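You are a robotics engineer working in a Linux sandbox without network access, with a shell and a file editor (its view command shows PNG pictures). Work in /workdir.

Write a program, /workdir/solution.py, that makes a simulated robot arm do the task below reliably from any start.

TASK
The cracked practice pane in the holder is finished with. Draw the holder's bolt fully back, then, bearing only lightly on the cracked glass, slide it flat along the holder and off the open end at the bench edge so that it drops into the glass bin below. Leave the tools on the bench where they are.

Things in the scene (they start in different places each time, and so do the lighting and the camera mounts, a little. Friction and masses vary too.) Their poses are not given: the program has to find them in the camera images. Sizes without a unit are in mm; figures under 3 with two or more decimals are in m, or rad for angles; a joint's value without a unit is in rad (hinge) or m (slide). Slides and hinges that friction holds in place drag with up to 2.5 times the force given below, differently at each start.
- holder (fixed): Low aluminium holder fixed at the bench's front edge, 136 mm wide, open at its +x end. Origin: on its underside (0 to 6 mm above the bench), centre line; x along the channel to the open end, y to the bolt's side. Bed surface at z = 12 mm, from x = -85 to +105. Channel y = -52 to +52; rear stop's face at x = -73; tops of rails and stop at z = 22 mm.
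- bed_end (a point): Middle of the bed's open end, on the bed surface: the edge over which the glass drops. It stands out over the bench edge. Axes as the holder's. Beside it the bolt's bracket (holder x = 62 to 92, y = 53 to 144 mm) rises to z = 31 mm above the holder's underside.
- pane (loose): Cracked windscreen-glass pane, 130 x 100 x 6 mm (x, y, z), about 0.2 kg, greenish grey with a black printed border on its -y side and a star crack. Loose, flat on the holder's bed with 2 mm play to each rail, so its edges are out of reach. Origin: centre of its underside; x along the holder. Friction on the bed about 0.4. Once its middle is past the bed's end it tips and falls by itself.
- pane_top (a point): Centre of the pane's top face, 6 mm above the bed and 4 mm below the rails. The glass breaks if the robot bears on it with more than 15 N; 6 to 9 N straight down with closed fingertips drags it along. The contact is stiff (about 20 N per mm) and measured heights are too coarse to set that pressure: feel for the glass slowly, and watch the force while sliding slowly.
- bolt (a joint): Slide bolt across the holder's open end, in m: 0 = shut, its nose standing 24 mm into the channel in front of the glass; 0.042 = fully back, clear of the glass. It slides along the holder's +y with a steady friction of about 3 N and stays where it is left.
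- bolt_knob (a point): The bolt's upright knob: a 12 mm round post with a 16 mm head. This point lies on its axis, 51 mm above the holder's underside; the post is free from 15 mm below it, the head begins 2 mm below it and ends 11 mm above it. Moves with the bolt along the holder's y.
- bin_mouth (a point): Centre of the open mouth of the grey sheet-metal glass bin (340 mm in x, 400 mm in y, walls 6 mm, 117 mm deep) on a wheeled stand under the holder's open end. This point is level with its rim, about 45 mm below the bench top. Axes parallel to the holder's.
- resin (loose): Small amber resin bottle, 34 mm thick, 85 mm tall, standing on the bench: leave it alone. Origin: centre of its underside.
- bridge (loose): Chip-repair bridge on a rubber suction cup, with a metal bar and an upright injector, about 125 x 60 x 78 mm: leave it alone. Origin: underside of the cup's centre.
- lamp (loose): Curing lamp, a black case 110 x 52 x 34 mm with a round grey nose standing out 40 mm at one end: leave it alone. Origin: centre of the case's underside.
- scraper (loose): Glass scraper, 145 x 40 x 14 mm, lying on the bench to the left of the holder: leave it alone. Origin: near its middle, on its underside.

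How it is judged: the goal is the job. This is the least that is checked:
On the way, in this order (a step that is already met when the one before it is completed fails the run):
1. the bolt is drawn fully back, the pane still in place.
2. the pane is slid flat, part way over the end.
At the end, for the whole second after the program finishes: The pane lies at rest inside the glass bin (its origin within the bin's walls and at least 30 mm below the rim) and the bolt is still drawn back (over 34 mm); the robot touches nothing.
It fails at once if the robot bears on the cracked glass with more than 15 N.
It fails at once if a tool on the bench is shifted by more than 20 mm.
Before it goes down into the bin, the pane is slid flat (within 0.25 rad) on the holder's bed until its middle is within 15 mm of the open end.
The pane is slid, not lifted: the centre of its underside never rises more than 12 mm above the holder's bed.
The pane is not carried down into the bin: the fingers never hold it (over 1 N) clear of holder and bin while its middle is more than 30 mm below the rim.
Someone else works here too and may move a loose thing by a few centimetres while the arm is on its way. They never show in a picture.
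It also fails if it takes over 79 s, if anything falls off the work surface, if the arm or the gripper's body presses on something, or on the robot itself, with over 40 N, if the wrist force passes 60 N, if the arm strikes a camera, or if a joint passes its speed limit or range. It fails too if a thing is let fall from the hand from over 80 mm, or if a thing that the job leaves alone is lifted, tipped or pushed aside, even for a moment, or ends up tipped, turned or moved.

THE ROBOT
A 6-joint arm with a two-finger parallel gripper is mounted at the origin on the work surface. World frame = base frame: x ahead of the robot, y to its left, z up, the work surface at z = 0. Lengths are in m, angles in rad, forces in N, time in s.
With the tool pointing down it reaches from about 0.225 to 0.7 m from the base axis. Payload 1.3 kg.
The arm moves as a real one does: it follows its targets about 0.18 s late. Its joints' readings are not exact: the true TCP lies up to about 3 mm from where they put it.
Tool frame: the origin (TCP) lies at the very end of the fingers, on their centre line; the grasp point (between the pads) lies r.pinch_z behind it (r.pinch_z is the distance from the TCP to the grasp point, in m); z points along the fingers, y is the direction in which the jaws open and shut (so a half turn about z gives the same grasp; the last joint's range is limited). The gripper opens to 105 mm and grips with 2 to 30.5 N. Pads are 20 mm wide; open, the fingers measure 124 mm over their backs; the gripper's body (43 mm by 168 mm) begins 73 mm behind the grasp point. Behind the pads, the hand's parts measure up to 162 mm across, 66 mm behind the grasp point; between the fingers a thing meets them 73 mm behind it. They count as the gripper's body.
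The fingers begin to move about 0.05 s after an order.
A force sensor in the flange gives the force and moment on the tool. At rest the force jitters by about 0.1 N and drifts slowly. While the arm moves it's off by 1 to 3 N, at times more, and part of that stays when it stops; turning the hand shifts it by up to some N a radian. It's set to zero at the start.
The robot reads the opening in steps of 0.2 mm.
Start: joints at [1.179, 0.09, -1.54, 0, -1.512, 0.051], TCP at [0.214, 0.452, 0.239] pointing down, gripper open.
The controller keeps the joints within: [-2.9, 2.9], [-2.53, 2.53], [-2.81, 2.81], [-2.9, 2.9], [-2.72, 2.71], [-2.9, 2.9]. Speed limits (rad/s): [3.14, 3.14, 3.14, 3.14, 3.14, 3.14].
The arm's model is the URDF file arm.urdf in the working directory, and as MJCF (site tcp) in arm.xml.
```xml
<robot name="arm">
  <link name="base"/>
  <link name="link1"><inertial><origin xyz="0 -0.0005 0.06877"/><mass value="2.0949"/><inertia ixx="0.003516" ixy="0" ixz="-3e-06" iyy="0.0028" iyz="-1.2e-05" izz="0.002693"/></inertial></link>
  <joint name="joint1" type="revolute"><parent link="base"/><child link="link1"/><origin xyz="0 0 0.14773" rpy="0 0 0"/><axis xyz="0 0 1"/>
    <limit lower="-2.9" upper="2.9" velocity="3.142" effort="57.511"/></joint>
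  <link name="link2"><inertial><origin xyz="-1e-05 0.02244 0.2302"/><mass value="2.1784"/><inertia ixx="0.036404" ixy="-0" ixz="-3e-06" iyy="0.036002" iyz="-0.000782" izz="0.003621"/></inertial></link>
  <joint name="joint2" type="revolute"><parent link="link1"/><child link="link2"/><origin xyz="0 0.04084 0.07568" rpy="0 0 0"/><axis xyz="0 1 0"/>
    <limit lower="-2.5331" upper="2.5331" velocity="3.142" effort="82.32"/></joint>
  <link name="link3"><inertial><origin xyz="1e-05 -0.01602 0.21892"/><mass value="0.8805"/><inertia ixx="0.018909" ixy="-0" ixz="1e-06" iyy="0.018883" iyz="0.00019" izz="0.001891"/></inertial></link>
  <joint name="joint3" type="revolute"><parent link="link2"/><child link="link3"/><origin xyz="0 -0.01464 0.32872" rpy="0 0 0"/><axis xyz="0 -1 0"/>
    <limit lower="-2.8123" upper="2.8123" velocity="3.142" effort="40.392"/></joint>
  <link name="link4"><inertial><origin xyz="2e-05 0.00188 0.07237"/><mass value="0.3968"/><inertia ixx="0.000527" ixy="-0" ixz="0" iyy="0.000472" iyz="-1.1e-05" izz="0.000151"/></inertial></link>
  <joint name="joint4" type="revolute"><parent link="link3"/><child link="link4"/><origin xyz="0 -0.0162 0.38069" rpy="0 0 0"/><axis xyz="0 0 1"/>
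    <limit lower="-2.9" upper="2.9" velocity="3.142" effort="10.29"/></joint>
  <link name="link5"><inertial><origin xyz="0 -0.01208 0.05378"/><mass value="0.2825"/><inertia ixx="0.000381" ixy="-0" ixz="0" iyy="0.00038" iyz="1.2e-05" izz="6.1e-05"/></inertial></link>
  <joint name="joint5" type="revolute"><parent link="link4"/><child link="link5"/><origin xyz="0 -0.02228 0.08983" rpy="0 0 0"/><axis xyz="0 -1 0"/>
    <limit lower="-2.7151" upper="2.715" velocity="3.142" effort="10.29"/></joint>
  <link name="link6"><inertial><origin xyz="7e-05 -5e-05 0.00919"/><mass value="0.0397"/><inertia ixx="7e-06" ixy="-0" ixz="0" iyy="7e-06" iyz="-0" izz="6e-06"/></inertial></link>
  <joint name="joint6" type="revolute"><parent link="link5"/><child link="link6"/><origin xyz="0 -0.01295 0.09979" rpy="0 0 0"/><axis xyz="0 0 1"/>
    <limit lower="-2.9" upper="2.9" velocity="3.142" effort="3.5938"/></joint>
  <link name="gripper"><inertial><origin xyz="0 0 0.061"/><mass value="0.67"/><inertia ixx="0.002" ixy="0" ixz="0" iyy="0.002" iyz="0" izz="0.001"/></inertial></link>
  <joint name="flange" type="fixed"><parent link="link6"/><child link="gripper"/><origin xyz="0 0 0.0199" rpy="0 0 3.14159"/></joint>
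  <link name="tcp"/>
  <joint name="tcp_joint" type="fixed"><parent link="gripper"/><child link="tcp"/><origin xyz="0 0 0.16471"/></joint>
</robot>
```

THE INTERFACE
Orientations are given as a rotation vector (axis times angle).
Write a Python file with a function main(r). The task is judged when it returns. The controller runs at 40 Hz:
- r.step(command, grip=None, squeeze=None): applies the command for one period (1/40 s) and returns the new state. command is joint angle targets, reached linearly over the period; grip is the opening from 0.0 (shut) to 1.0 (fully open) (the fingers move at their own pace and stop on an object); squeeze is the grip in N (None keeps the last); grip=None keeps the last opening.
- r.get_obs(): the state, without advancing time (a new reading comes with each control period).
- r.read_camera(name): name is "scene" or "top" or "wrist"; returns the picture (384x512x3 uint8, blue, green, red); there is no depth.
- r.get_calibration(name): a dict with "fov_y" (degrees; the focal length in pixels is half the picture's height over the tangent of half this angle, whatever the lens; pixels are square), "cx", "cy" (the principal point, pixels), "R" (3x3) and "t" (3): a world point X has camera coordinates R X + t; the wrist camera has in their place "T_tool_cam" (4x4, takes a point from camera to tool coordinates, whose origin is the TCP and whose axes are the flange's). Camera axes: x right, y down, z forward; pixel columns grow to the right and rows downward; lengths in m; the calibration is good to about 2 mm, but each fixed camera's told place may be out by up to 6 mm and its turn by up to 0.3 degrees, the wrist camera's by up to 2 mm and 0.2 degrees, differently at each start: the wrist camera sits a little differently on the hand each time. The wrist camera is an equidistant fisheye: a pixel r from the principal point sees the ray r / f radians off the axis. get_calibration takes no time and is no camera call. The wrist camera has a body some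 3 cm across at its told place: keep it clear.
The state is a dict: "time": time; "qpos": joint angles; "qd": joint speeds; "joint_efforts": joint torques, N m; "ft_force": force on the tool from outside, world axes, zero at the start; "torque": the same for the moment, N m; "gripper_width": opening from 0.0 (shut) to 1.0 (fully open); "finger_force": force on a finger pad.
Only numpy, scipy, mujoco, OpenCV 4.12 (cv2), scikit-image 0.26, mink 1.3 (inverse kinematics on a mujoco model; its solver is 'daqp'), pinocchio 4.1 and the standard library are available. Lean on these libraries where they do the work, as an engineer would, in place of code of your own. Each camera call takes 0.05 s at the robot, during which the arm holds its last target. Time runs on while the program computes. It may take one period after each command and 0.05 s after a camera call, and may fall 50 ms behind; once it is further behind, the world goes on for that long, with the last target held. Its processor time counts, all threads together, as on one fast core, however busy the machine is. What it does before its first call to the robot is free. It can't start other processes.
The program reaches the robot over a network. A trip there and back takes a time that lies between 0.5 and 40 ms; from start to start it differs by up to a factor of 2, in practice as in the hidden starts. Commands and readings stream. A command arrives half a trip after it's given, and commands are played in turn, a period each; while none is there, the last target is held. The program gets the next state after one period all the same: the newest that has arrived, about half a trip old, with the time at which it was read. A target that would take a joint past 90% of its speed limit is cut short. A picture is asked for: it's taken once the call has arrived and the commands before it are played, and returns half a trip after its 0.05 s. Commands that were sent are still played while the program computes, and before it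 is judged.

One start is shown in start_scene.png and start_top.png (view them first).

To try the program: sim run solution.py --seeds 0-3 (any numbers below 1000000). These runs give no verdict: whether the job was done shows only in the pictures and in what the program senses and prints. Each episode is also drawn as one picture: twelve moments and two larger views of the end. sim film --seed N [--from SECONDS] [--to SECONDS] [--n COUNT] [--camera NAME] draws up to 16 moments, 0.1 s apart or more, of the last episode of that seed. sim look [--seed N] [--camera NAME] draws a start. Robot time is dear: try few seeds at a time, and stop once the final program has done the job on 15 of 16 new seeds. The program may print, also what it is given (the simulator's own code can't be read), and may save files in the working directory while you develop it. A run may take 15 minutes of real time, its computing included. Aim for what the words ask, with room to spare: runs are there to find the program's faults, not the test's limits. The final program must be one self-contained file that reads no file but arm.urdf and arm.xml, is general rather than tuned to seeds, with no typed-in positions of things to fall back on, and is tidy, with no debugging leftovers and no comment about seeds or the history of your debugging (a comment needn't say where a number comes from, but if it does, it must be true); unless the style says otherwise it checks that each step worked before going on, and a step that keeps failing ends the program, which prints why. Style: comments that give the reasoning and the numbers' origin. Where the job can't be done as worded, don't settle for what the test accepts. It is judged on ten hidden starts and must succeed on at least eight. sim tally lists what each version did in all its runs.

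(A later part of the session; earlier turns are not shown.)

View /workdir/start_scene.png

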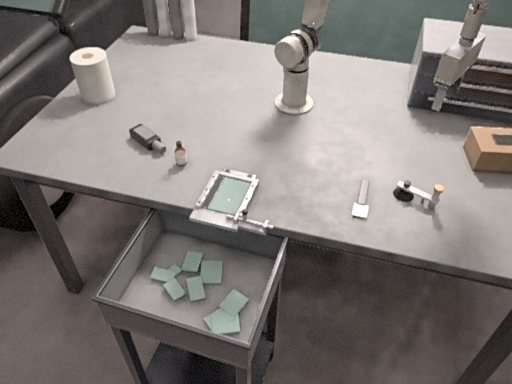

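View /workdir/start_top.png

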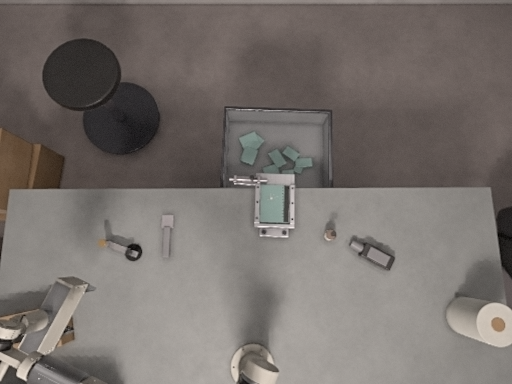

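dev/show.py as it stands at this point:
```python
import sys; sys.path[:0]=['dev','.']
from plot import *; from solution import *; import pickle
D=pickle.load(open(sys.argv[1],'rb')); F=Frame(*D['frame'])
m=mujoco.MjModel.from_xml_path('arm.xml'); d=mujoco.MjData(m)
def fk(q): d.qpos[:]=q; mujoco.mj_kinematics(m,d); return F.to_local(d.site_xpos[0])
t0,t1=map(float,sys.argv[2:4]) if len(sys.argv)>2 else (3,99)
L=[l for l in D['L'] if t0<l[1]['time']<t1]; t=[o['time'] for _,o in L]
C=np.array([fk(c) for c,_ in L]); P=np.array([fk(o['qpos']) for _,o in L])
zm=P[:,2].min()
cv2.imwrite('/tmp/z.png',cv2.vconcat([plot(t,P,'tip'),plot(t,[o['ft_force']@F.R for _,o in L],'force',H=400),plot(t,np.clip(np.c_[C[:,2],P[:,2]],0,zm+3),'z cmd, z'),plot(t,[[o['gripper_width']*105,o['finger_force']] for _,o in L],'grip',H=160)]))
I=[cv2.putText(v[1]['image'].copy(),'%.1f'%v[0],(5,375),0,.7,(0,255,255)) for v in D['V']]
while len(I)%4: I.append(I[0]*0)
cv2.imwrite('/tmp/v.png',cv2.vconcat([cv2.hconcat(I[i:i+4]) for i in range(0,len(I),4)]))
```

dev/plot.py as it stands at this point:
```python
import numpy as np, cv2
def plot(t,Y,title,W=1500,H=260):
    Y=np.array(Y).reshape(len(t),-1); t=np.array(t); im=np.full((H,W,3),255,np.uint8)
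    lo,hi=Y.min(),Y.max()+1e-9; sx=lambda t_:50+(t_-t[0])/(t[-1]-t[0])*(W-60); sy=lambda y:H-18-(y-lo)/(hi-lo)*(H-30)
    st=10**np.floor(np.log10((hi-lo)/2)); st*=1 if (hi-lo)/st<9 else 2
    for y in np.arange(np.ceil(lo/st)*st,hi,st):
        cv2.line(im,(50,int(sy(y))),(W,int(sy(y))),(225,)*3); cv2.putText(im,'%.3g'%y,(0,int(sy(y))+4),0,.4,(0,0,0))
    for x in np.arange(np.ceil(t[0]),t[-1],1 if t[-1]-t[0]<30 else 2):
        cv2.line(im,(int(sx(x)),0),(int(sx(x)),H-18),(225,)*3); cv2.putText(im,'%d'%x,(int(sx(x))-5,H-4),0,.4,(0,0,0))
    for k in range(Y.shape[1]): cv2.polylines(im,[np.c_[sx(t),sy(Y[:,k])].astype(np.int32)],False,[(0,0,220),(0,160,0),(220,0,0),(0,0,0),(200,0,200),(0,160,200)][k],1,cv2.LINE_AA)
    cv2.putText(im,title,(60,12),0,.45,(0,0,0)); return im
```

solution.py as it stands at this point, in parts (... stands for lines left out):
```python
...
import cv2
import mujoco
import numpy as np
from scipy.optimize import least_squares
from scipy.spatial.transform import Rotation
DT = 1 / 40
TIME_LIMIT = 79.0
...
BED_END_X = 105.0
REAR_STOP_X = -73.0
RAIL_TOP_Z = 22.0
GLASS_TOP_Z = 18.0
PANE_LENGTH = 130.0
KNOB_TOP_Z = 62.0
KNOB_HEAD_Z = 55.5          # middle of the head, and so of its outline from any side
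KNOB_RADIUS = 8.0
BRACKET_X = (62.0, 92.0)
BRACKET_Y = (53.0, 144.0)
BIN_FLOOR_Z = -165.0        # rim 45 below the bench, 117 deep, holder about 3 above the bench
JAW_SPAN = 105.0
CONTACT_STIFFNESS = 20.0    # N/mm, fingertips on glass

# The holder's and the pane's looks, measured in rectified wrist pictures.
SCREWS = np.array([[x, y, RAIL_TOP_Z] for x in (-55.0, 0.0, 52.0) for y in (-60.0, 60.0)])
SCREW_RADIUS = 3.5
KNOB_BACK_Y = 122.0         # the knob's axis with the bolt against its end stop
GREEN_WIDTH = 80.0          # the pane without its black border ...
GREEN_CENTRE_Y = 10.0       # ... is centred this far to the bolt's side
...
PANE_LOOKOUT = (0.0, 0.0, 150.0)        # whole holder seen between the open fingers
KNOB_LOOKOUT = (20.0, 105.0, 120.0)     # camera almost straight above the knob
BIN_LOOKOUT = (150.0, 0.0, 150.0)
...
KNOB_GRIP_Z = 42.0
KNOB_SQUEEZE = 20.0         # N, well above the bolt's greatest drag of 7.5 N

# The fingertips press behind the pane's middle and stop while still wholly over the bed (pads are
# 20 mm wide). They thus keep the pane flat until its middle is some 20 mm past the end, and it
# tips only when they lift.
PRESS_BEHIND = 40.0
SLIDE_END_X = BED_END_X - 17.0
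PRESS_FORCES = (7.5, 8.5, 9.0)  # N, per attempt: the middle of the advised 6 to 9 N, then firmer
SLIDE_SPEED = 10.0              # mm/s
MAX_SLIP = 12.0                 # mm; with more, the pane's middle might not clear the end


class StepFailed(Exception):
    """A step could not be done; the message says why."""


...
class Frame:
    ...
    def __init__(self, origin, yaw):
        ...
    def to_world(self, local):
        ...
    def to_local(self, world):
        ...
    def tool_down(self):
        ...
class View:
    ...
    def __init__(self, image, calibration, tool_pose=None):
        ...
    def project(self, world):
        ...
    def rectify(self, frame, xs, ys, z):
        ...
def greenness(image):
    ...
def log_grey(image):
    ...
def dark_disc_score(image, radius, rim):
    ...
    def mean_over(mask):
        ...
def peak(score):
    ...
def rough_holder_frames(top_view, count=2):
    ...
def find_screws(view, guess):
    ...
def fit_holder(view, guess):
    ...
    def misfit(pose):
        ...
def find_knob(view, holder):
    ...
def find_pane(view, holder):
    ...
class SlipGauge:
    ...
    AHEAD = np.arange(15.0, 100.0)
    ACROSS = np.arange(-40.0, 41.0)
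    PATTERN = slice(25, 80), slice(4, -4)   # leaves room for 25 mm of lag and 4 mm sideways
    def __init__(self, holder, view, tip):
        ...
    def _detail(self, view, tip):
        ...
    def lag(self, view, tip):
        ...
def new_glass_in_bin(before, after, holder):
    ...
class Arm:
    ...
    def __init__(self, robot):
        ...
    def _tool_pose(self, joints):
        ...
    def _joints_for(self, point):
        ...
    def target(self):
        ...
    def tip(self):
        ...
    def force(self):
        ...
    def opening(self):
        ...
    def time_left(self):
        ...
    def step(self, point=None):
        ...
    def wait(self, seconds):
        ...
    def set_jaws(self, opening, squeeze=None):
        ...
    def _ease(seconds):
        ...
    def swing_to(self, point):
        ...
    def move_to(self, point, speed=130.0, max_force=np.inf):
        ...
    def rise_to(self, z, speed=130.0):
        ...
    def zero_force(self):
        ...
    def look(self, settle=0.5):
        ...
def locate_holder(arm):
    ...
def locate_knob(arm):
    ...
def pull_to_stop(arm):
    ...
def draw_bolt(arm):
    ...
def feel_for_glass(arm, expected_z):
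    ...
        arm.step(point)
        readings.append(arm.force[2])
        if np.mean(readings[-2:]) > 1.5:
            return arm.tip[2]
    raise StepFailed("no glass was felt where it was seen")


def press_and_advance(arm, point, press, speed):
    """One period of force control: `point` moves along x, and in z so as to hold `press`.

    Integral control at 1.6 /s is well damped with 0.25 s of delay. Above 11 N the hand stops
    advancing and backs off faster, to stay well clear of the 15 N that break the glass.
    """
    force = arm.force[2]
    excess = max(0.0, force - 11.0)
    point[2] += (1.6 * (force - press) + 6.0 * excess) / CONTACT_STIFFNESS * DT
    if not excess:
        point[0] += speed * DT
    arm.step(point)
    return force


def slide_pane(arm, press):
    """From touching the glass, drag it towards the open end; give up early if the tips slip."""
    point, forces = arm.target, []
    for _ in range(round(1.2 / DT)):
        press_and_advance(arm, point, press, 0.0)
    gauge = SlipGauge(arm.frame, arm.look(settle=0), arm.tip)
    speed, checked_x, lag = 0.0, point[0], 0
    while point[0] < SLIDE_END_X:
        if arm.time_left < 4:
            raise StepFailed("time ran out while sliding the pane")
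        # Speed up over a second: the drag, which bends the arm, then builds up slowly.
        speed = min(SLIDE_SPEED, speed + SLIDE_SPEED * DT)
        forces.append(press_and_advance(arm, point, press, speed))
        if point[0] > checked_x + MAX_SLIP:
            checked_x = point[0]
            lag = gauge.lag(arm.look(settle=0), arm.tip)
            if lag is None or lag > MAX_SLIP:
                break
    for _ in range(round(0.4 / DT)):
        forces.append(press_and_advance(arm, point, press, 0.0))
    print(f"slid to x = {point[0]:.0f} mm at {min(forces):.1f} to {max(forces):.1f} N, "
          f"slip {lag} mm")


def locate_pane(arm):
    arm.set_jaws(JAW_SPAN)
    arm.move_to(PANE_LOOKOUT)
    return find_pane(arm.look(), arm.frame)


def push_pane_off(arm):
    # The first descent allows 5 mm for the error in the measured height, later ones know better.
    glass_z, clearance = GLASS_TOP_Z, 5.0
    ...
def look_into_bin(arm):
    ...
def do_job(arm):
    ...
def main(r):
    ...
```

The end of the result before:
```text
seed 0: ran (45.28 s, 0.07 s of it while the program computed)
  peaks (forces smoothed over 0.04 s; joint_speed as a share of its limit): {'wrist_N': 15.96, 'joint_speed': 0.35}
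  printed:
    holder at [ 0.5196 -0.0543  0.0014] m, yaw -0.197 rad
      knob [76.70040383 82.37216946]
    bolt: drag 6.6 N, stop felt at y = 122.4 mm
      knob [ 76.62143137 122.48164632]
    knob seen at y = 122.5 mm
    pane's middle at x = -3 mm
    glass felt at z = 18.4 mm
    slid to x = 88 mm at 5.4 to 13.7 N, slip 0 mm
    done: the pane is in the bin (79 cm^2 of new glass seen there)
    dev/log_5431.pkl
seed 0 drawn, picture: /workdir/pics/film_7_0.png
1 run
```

```bash
cd /workdir; python dev/show.py dev/log_5431.pkl 16 44
```

View /tmp/z.png

View /tmp/v.png

View /workdir/pics/film_7_0.png

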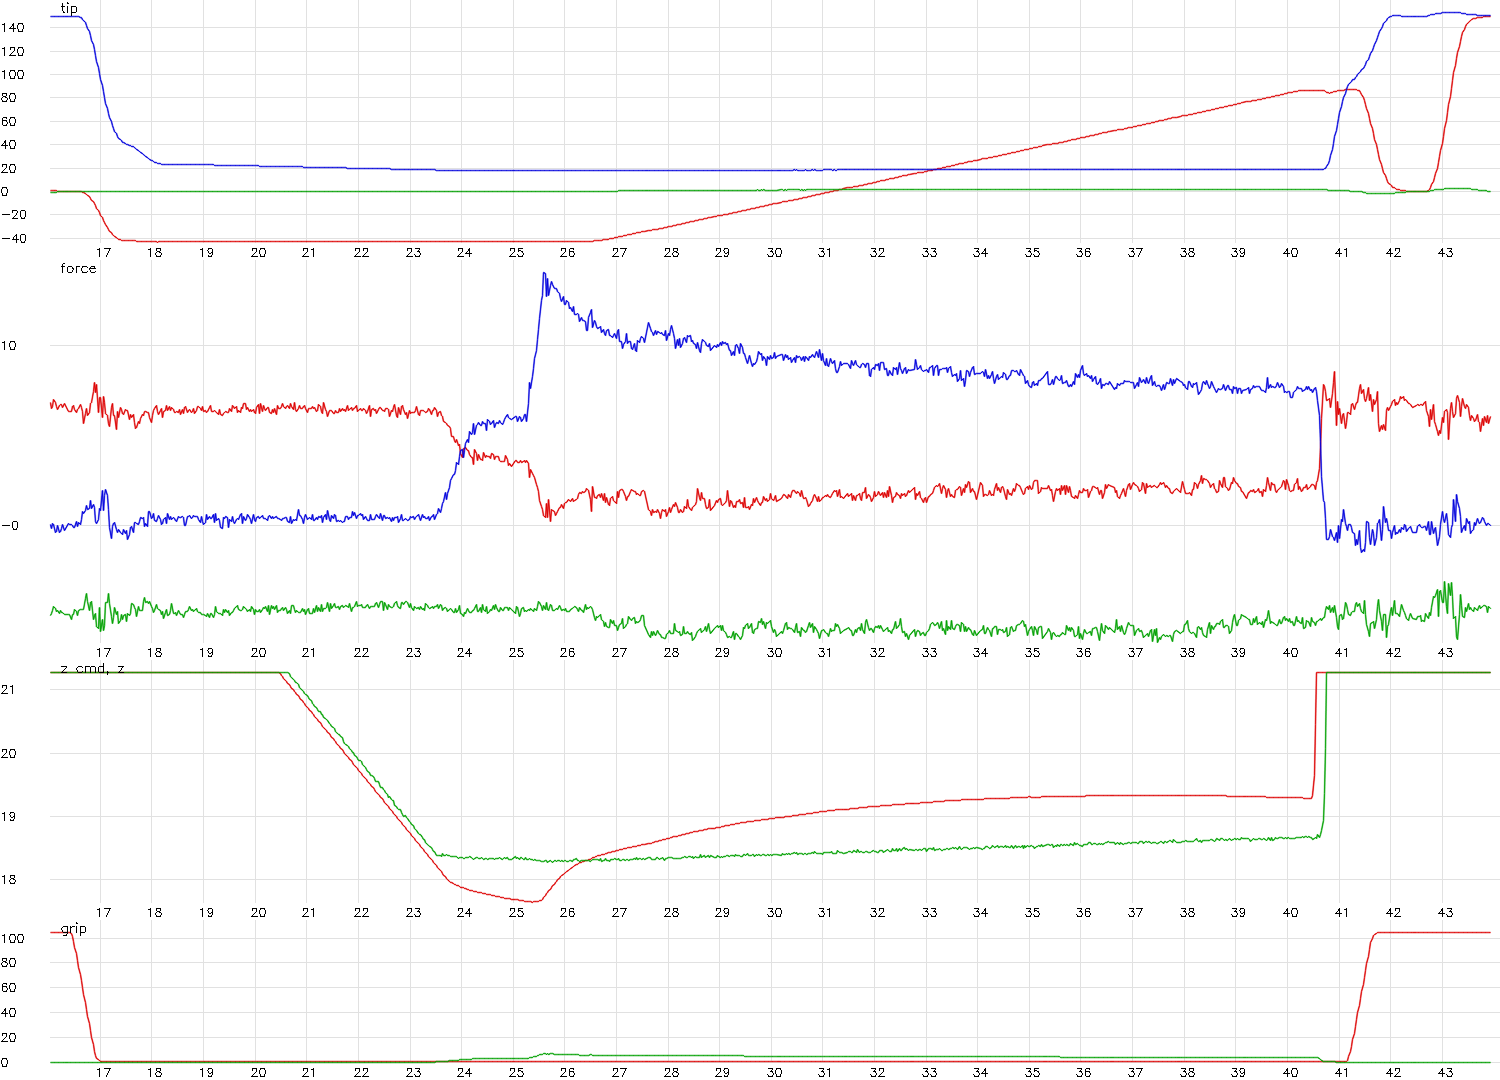

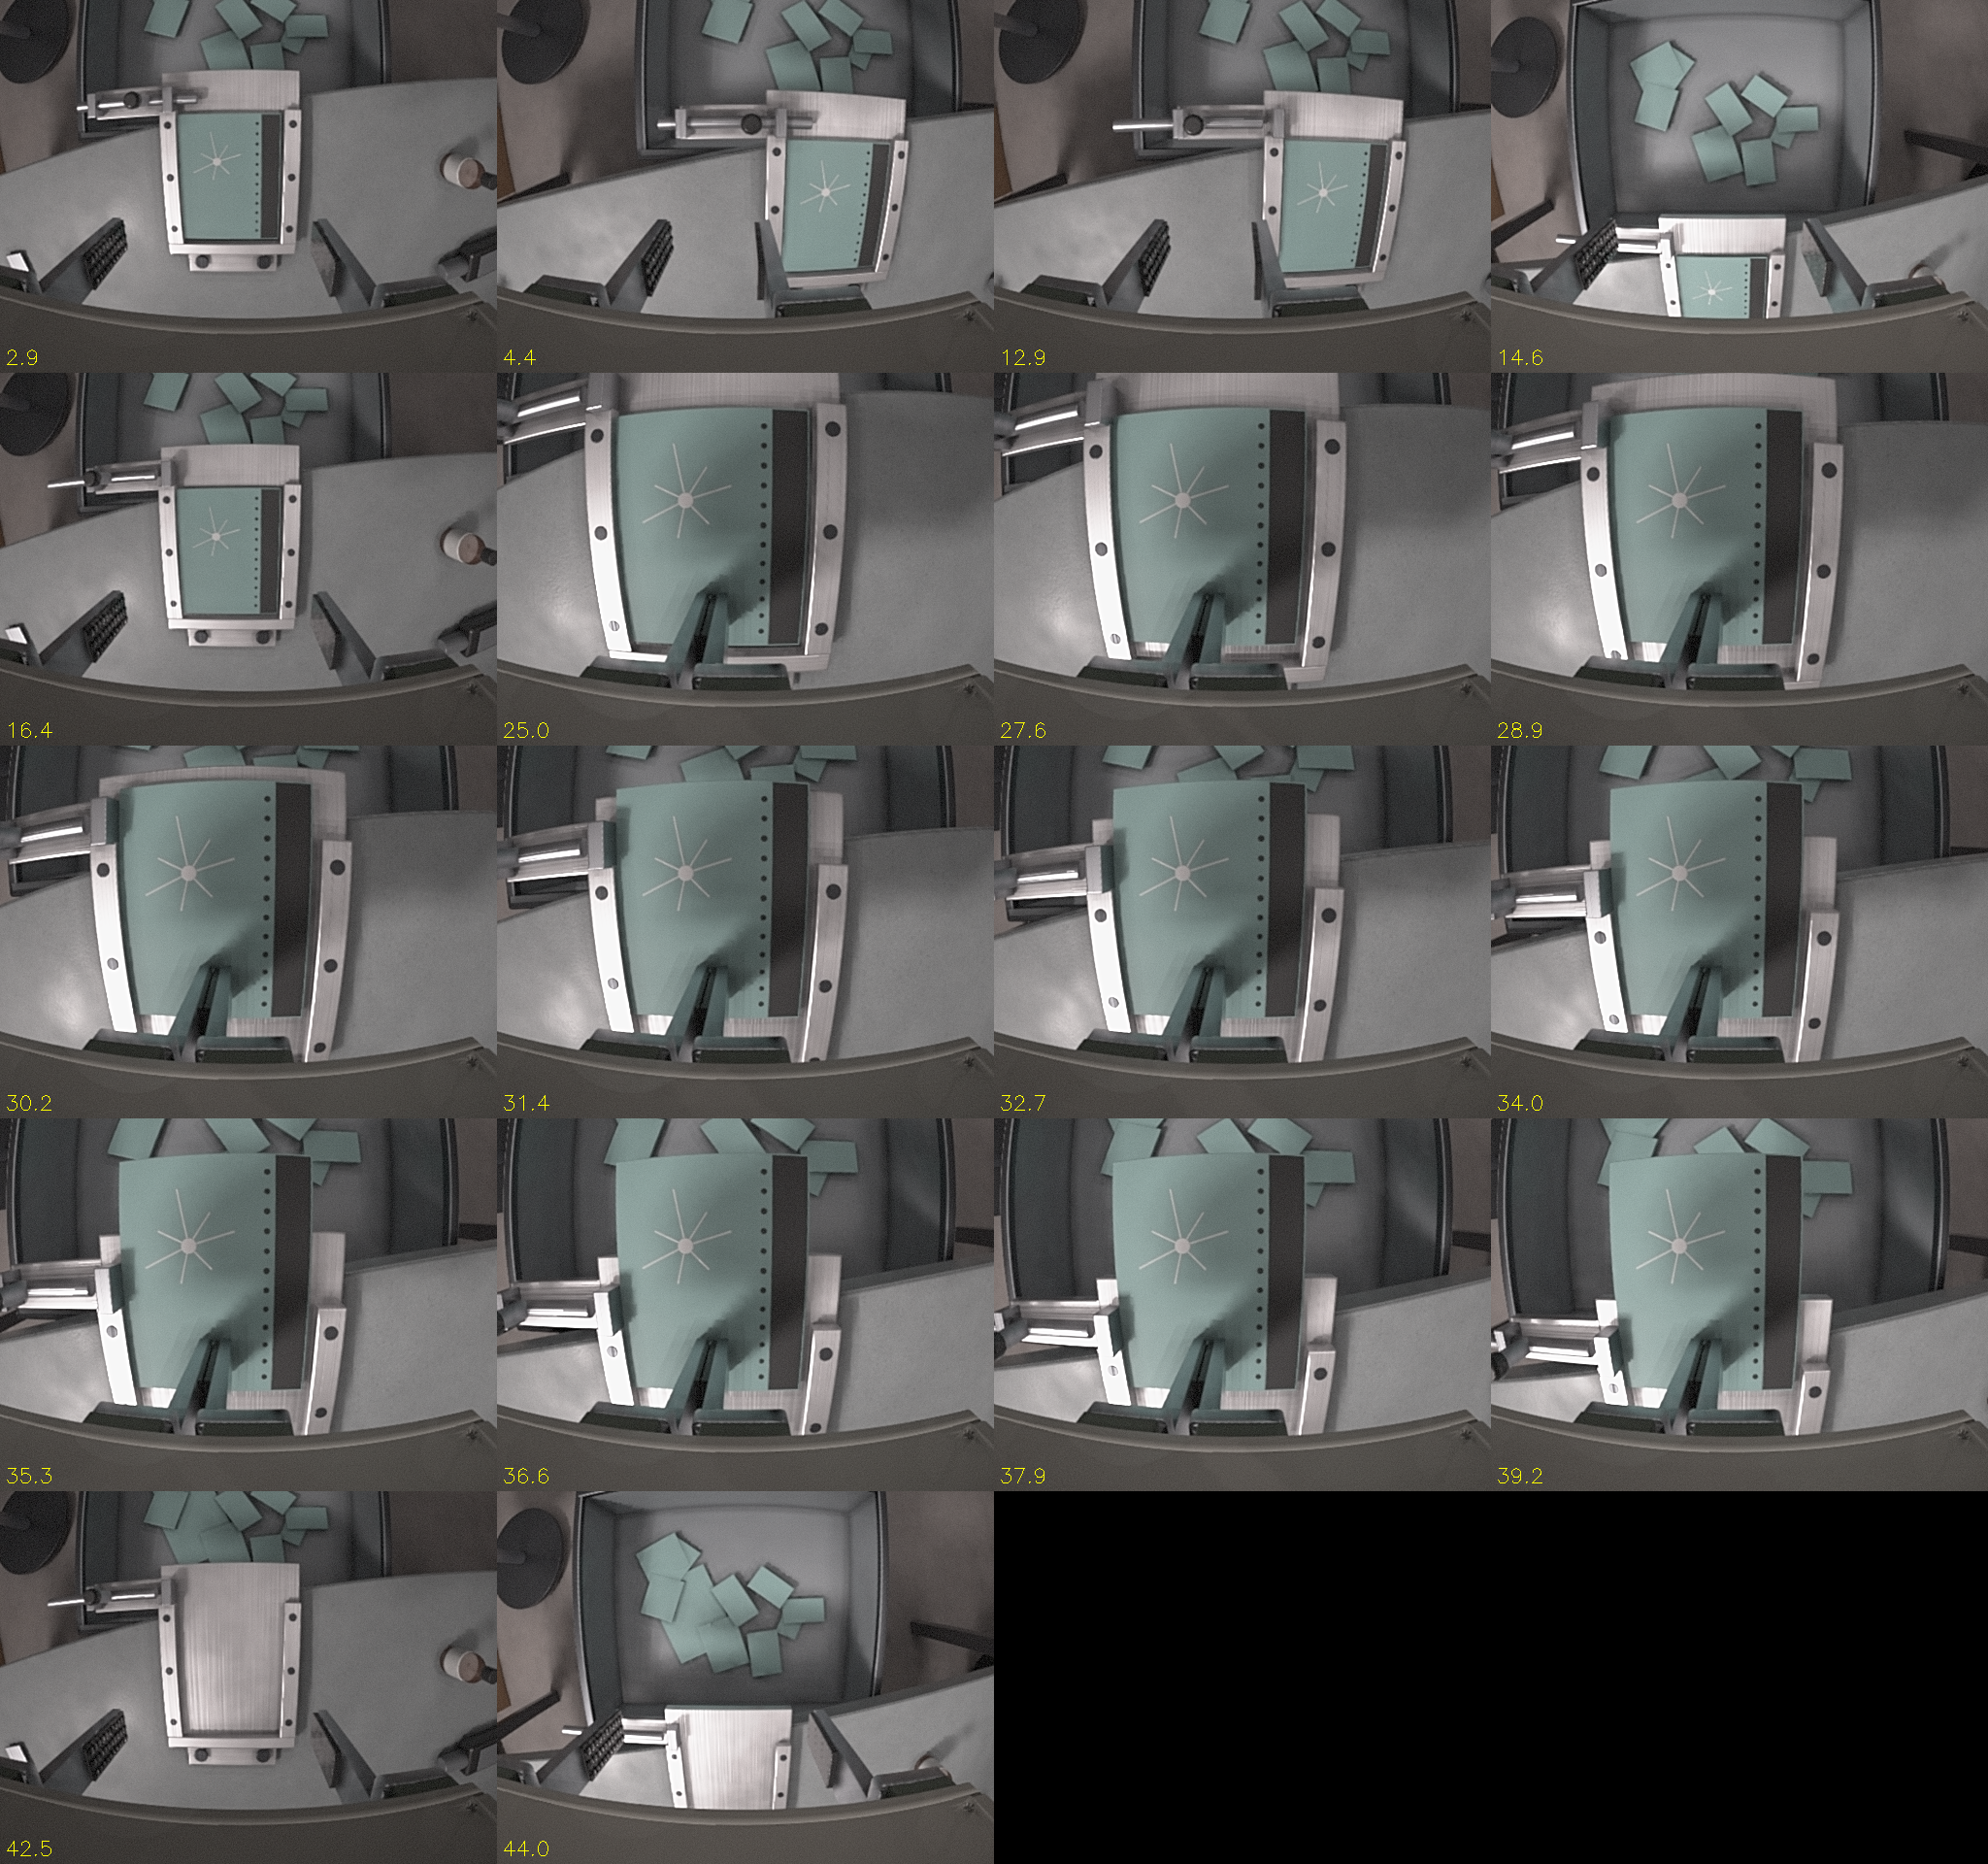

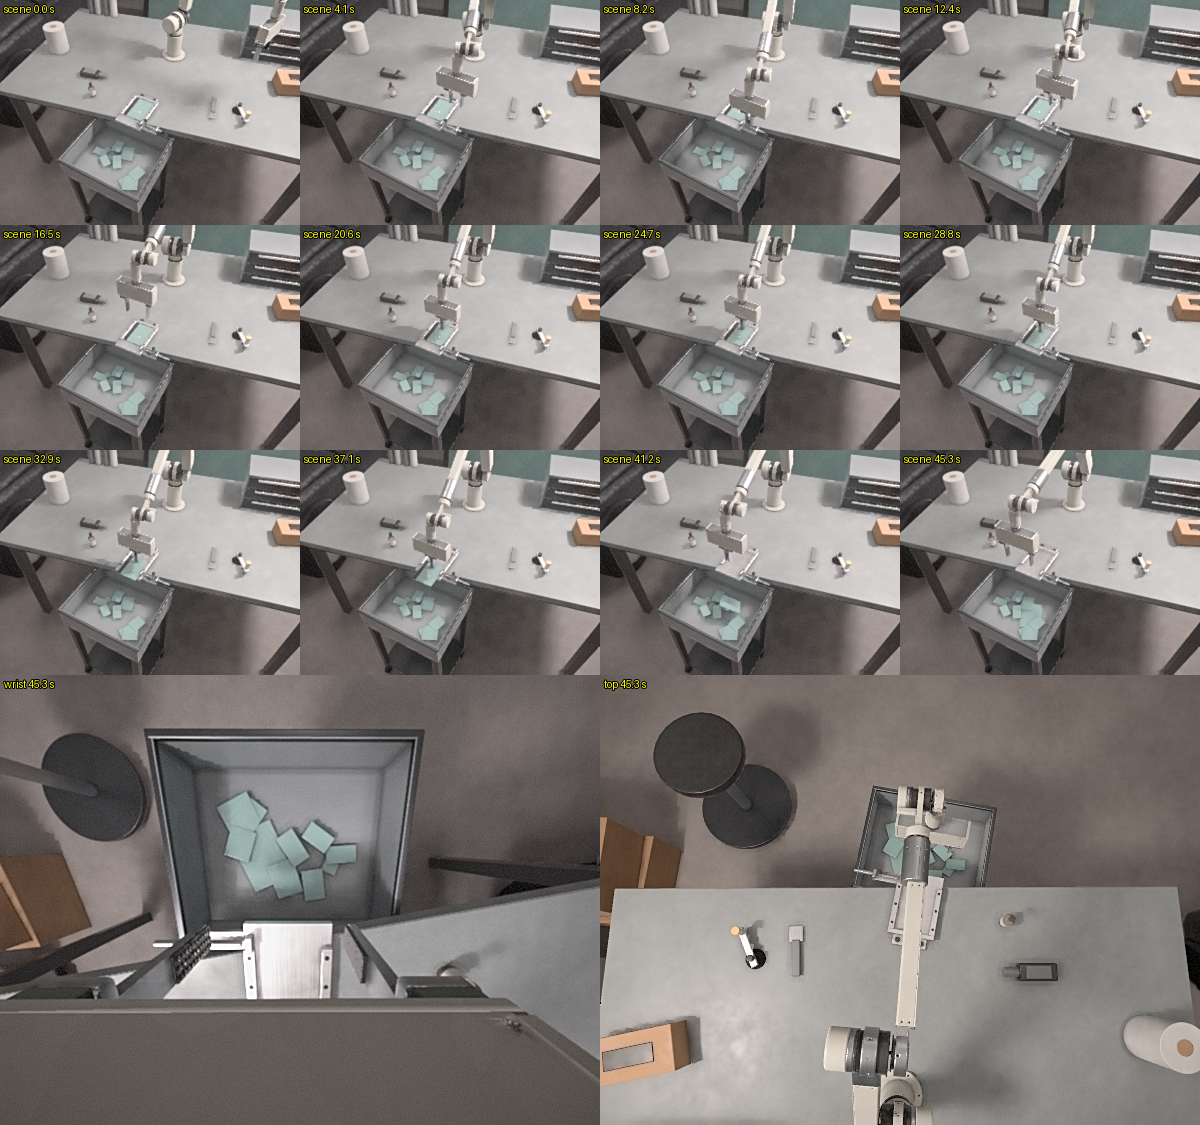

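```bash
cd /workdir; cat > dev/det.py <<'E'
import sys; sys.path[:0]=['dev','.']
from plot import *; from solution import *; import pickle
D=pickle.load(open(sys.argv[1],'rb')); F=Frame(*D['frame'])
m=mujoco.MjModel.from_xml_path('arm.xml'); d=mujoco.MjData(m)
def fk(q): d.qpos[:]=q; mujoco.mj_kinematics(m,d); return F.to_local(d.site_xpos[0])
t0,t1=map(float,sys.argv[2:4])
L=[l for l in D['L'] if t0<l[1]['time']<t1]; t=[o['time'] for _,o in L]
C=np.array([fk(c) for c,_ in L]); P=np.array([fk(o['qpos']) for _,o in L])
Q=np.array([o['qpos'] for _,o in L]); QC=np.array([c for c,_ in L]); E=np.array([o['joint_efforts'] for _,o in L]); f=np.array([o['ft_force']@F.R for _,o in L])
cv2.imwrite('/tmp/z.png',cv2.vconcat([plot(t,f-f[:8].mean(0),'force'),plot(t,C-P,'cmd - tip'),plot(t,np.clip(np.c_[C-C[0],P-C[0]][:,[0,2,3,5]],-3,3),'cmd x, cmd z, tip x, tip z'),plot(t,(QC-Q)*1e3,'joint err mrad (r g b k m o)'),plot(t,E-E[0],'efforts'),plot(t,np.clip(np.diff(QC,axis=0,prepend=QC[:1])*40e3,-10,10),'cmd vel mrad/s')]))
E
python dev/det.py dev/log_5431.pkl 22.5 30
```

View /tmp/z.png

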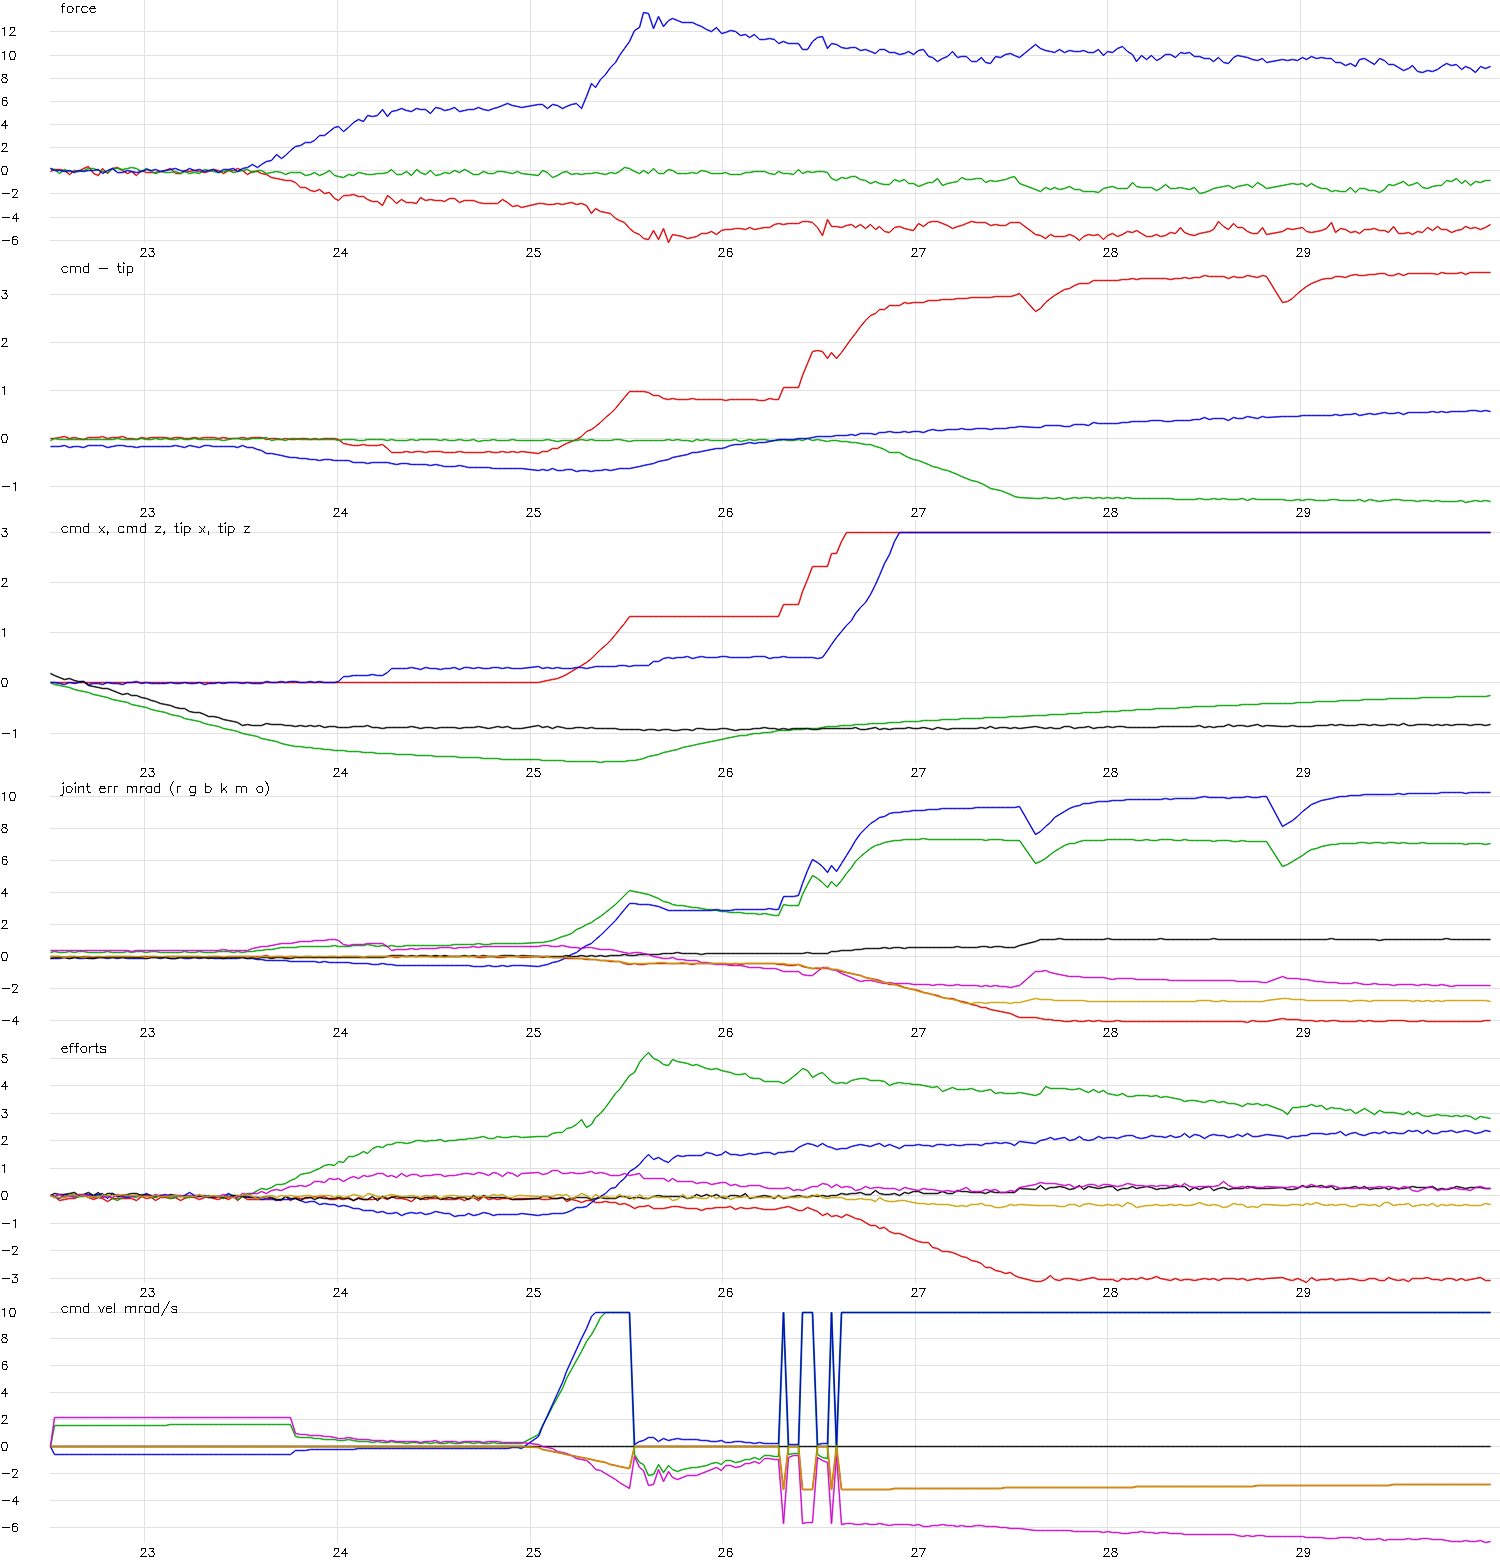

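```bash
cd /workdir; python - <<'E'
s=open('solution.py').read()
def rep(a,b):
    global s
    assert s.count(a)==1,a; s=s.replace(a,b)
rep("CONTACT_STIFFNESS = 20.0    # N/mm, fingertips on glass\n","")
rep("PRESS_FORCES = (7.5, 8.5, 9.0)  # N, per attempt: the middle of the advised 6 to 9 N, then firmer","PRESS_FORCES = (7.0, 8.5, 9.0)  # N, per attempt, within the advised 6 to 9 N: light, then firmer")
a=s.index("def press_and_advance"); b=s.index("def locate_pane")
s=s[:a]+'''def press_and_advance(arm, point, press, speed):
    """One period of force control: `point` moves along x, and in z so as to hold `press`.

    The gain of 0.25 mm/s per N settles in about a second when the arm's give is in series with
    the contact (4 to 8 N/mm in trials), and is still stable at 20 N/mm with 0.25 s of delay.
    From 1.5 N above `press` the hand slows down and backs off faster, and at 3.5 N above it
    halts, well short of the 15 N that break the glass.
    """
    force = arm.force[2]
    excess = max(0.0, force - press - 1.5)
    point[2] += (0.25 * (force - press) + 0.25 * excess) * DT
    point[0] += speed * max(0.0, 1 - excess / 2) * DT
    arm.step(point)
    return force


def slide_pane(arm, press):
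    """From touching the glass, drag it towards the open end; give up early if the tips slip."""
    gauge = SlipGauge(arm.frame, arm.look(settle=0), arm.tip)
    point = arm.target
    start_x = checked_x = point[0]
    speed, lag, forces = CREEP_SPEED, 0, []
    while point[0] < SLIDE_END_X:
        if arm.time_left < 4:
            raise StepFailed("time ran out while sliding the pane")
        # Until the joints break loose, advancing wedges the tips down (6 N per mm in trials). So
        # creep at first, and ask for the full pressure only as that stretch ends.
        crept = (point[0] - start_x) / CREEP_LENGTH
        if crept > 1:
            speed = min(SLIDE_SPEED, speed + 5.0 * DT)
        forces.append(press_and_advance(arm, point, np.interp(crept, (0, 1), (3.0, press)), speed))
        if point[0] > checked_x + MAX_SLIP:
            checked_x = point[0]
            lag = gauge.lag(arm.look(settle=0), arm.tip)
            if lag is None or lag > MAX_SLIP:
                break
    for _ in range(round(0.3 / DT)):
        forces.append(press_and_advance(arm, point, press, 0.0))
    print(f"slid to x = {point[0]:.0f} mm at {np.median(forces):.1f} N (peak {max(forces):.1f} N), "
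          f"slip {lag} mm")


'''+s[b:]
rep("MAX_SLIP = 12.0 ","CREEP_SPEED = 1.0               # mm/s, over the first ...\nCREEP_LENGTH = 2.5              # ... mm of a slide\nMAX_SLIP = 12.0 ")
open('solution.py','w').write(s)
E
cat solution.py dev/wrap.py > dev/run.py; sim run dev/run.py --seeds 0,1,8
```

```text
seed 0: ran (46.39 s, 0.13 s of it while the program computed)
  peaks (forces smoothed over 0.04 s; joint_speed as a share of its limit): {'wrist_N': 15.96, 'joint_speed': 0.35}
  printed:
    holder at [ 0.5196 -0.0543  0.0014] m, yaw -0.197 rad
      knob [76.70040383 82.37216946]
    bolt: drag 6.6 N, stop felt at y = 122.4 mm
      knob [ 76.62143137 122.48164632]
    knob seen at y = 122.5 mm
    pane's middle at x = -3 mm
    glass felt at z = 18.4 mm
    slid to x = 88 mm at 6.9 N (peak 8.1 N), slip 0 mm
    done: the pane is in the bin (79 cm^2 of new glass seen there)
    dev/log_5431.pkl
seed 1: ran (45.59 s, 0.07 s of it while the program computed)
  peaks (forces smoothed over 0.04 s; joint_speed as a share of its limit): {'wrist_N': 13.85, 'joint_speed': 0.36}
  printed:
    holder at [0.5156 0.1107 0.0019] m, yaw 0.176 rad
      knob [76.6491976  84.77432435]
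    bolt: drag 5.0 N, stop felt at y = 120.8 mm
      knob [ 76.67778172 122.40502706]
    knob seen at y = 122.4 mm
    pane's middle at x = -7 mm
    glass felt at z = 18.5 mm
    slid to x = 88 mm at 6.8 N (peak 7.7 N), slip 0 mm
    done: the pane is in the bin (68 cm^2 of new glass seen there)
    dev/log_11067.pkl
seed 8: ran (45.64 s, 0.07 s of it while the program computed)
  peaks (forces smoothed over 0.04 s; joint_speed as a share of its limit): {'wrist_N': 16.76, 'joint_speed': 0.36}
  printed:
    holder at [0.5106 0.1188 0.0029] m, yaw 0.109 rad
      knob [76.34016923 82.03519586]
    bolt: drag 7.6 N, stop felt at y = 121.9 mm
      knob [ 76.01237888 123.040089  ]
    knob seen at y = 123.0 mm
    pane's middle at x = -4 mm
    glass felt at z = 18.6 mm
    slid to x = 88 mm at 6.8 N (peak 7.6 N), slip 0 mm
    done: the pane is in the bin (82 cm^2 of new glass seen there)
    dev/log_11883.pkl
seed 0 drawn, picture: /workdir/pics/film_10_0.png
seed 1 drawn, picture: /workdir/pics/film_10_1.png
seed 8 drawn, picture: /workdir/pics/film_10_8.png
3 run
```

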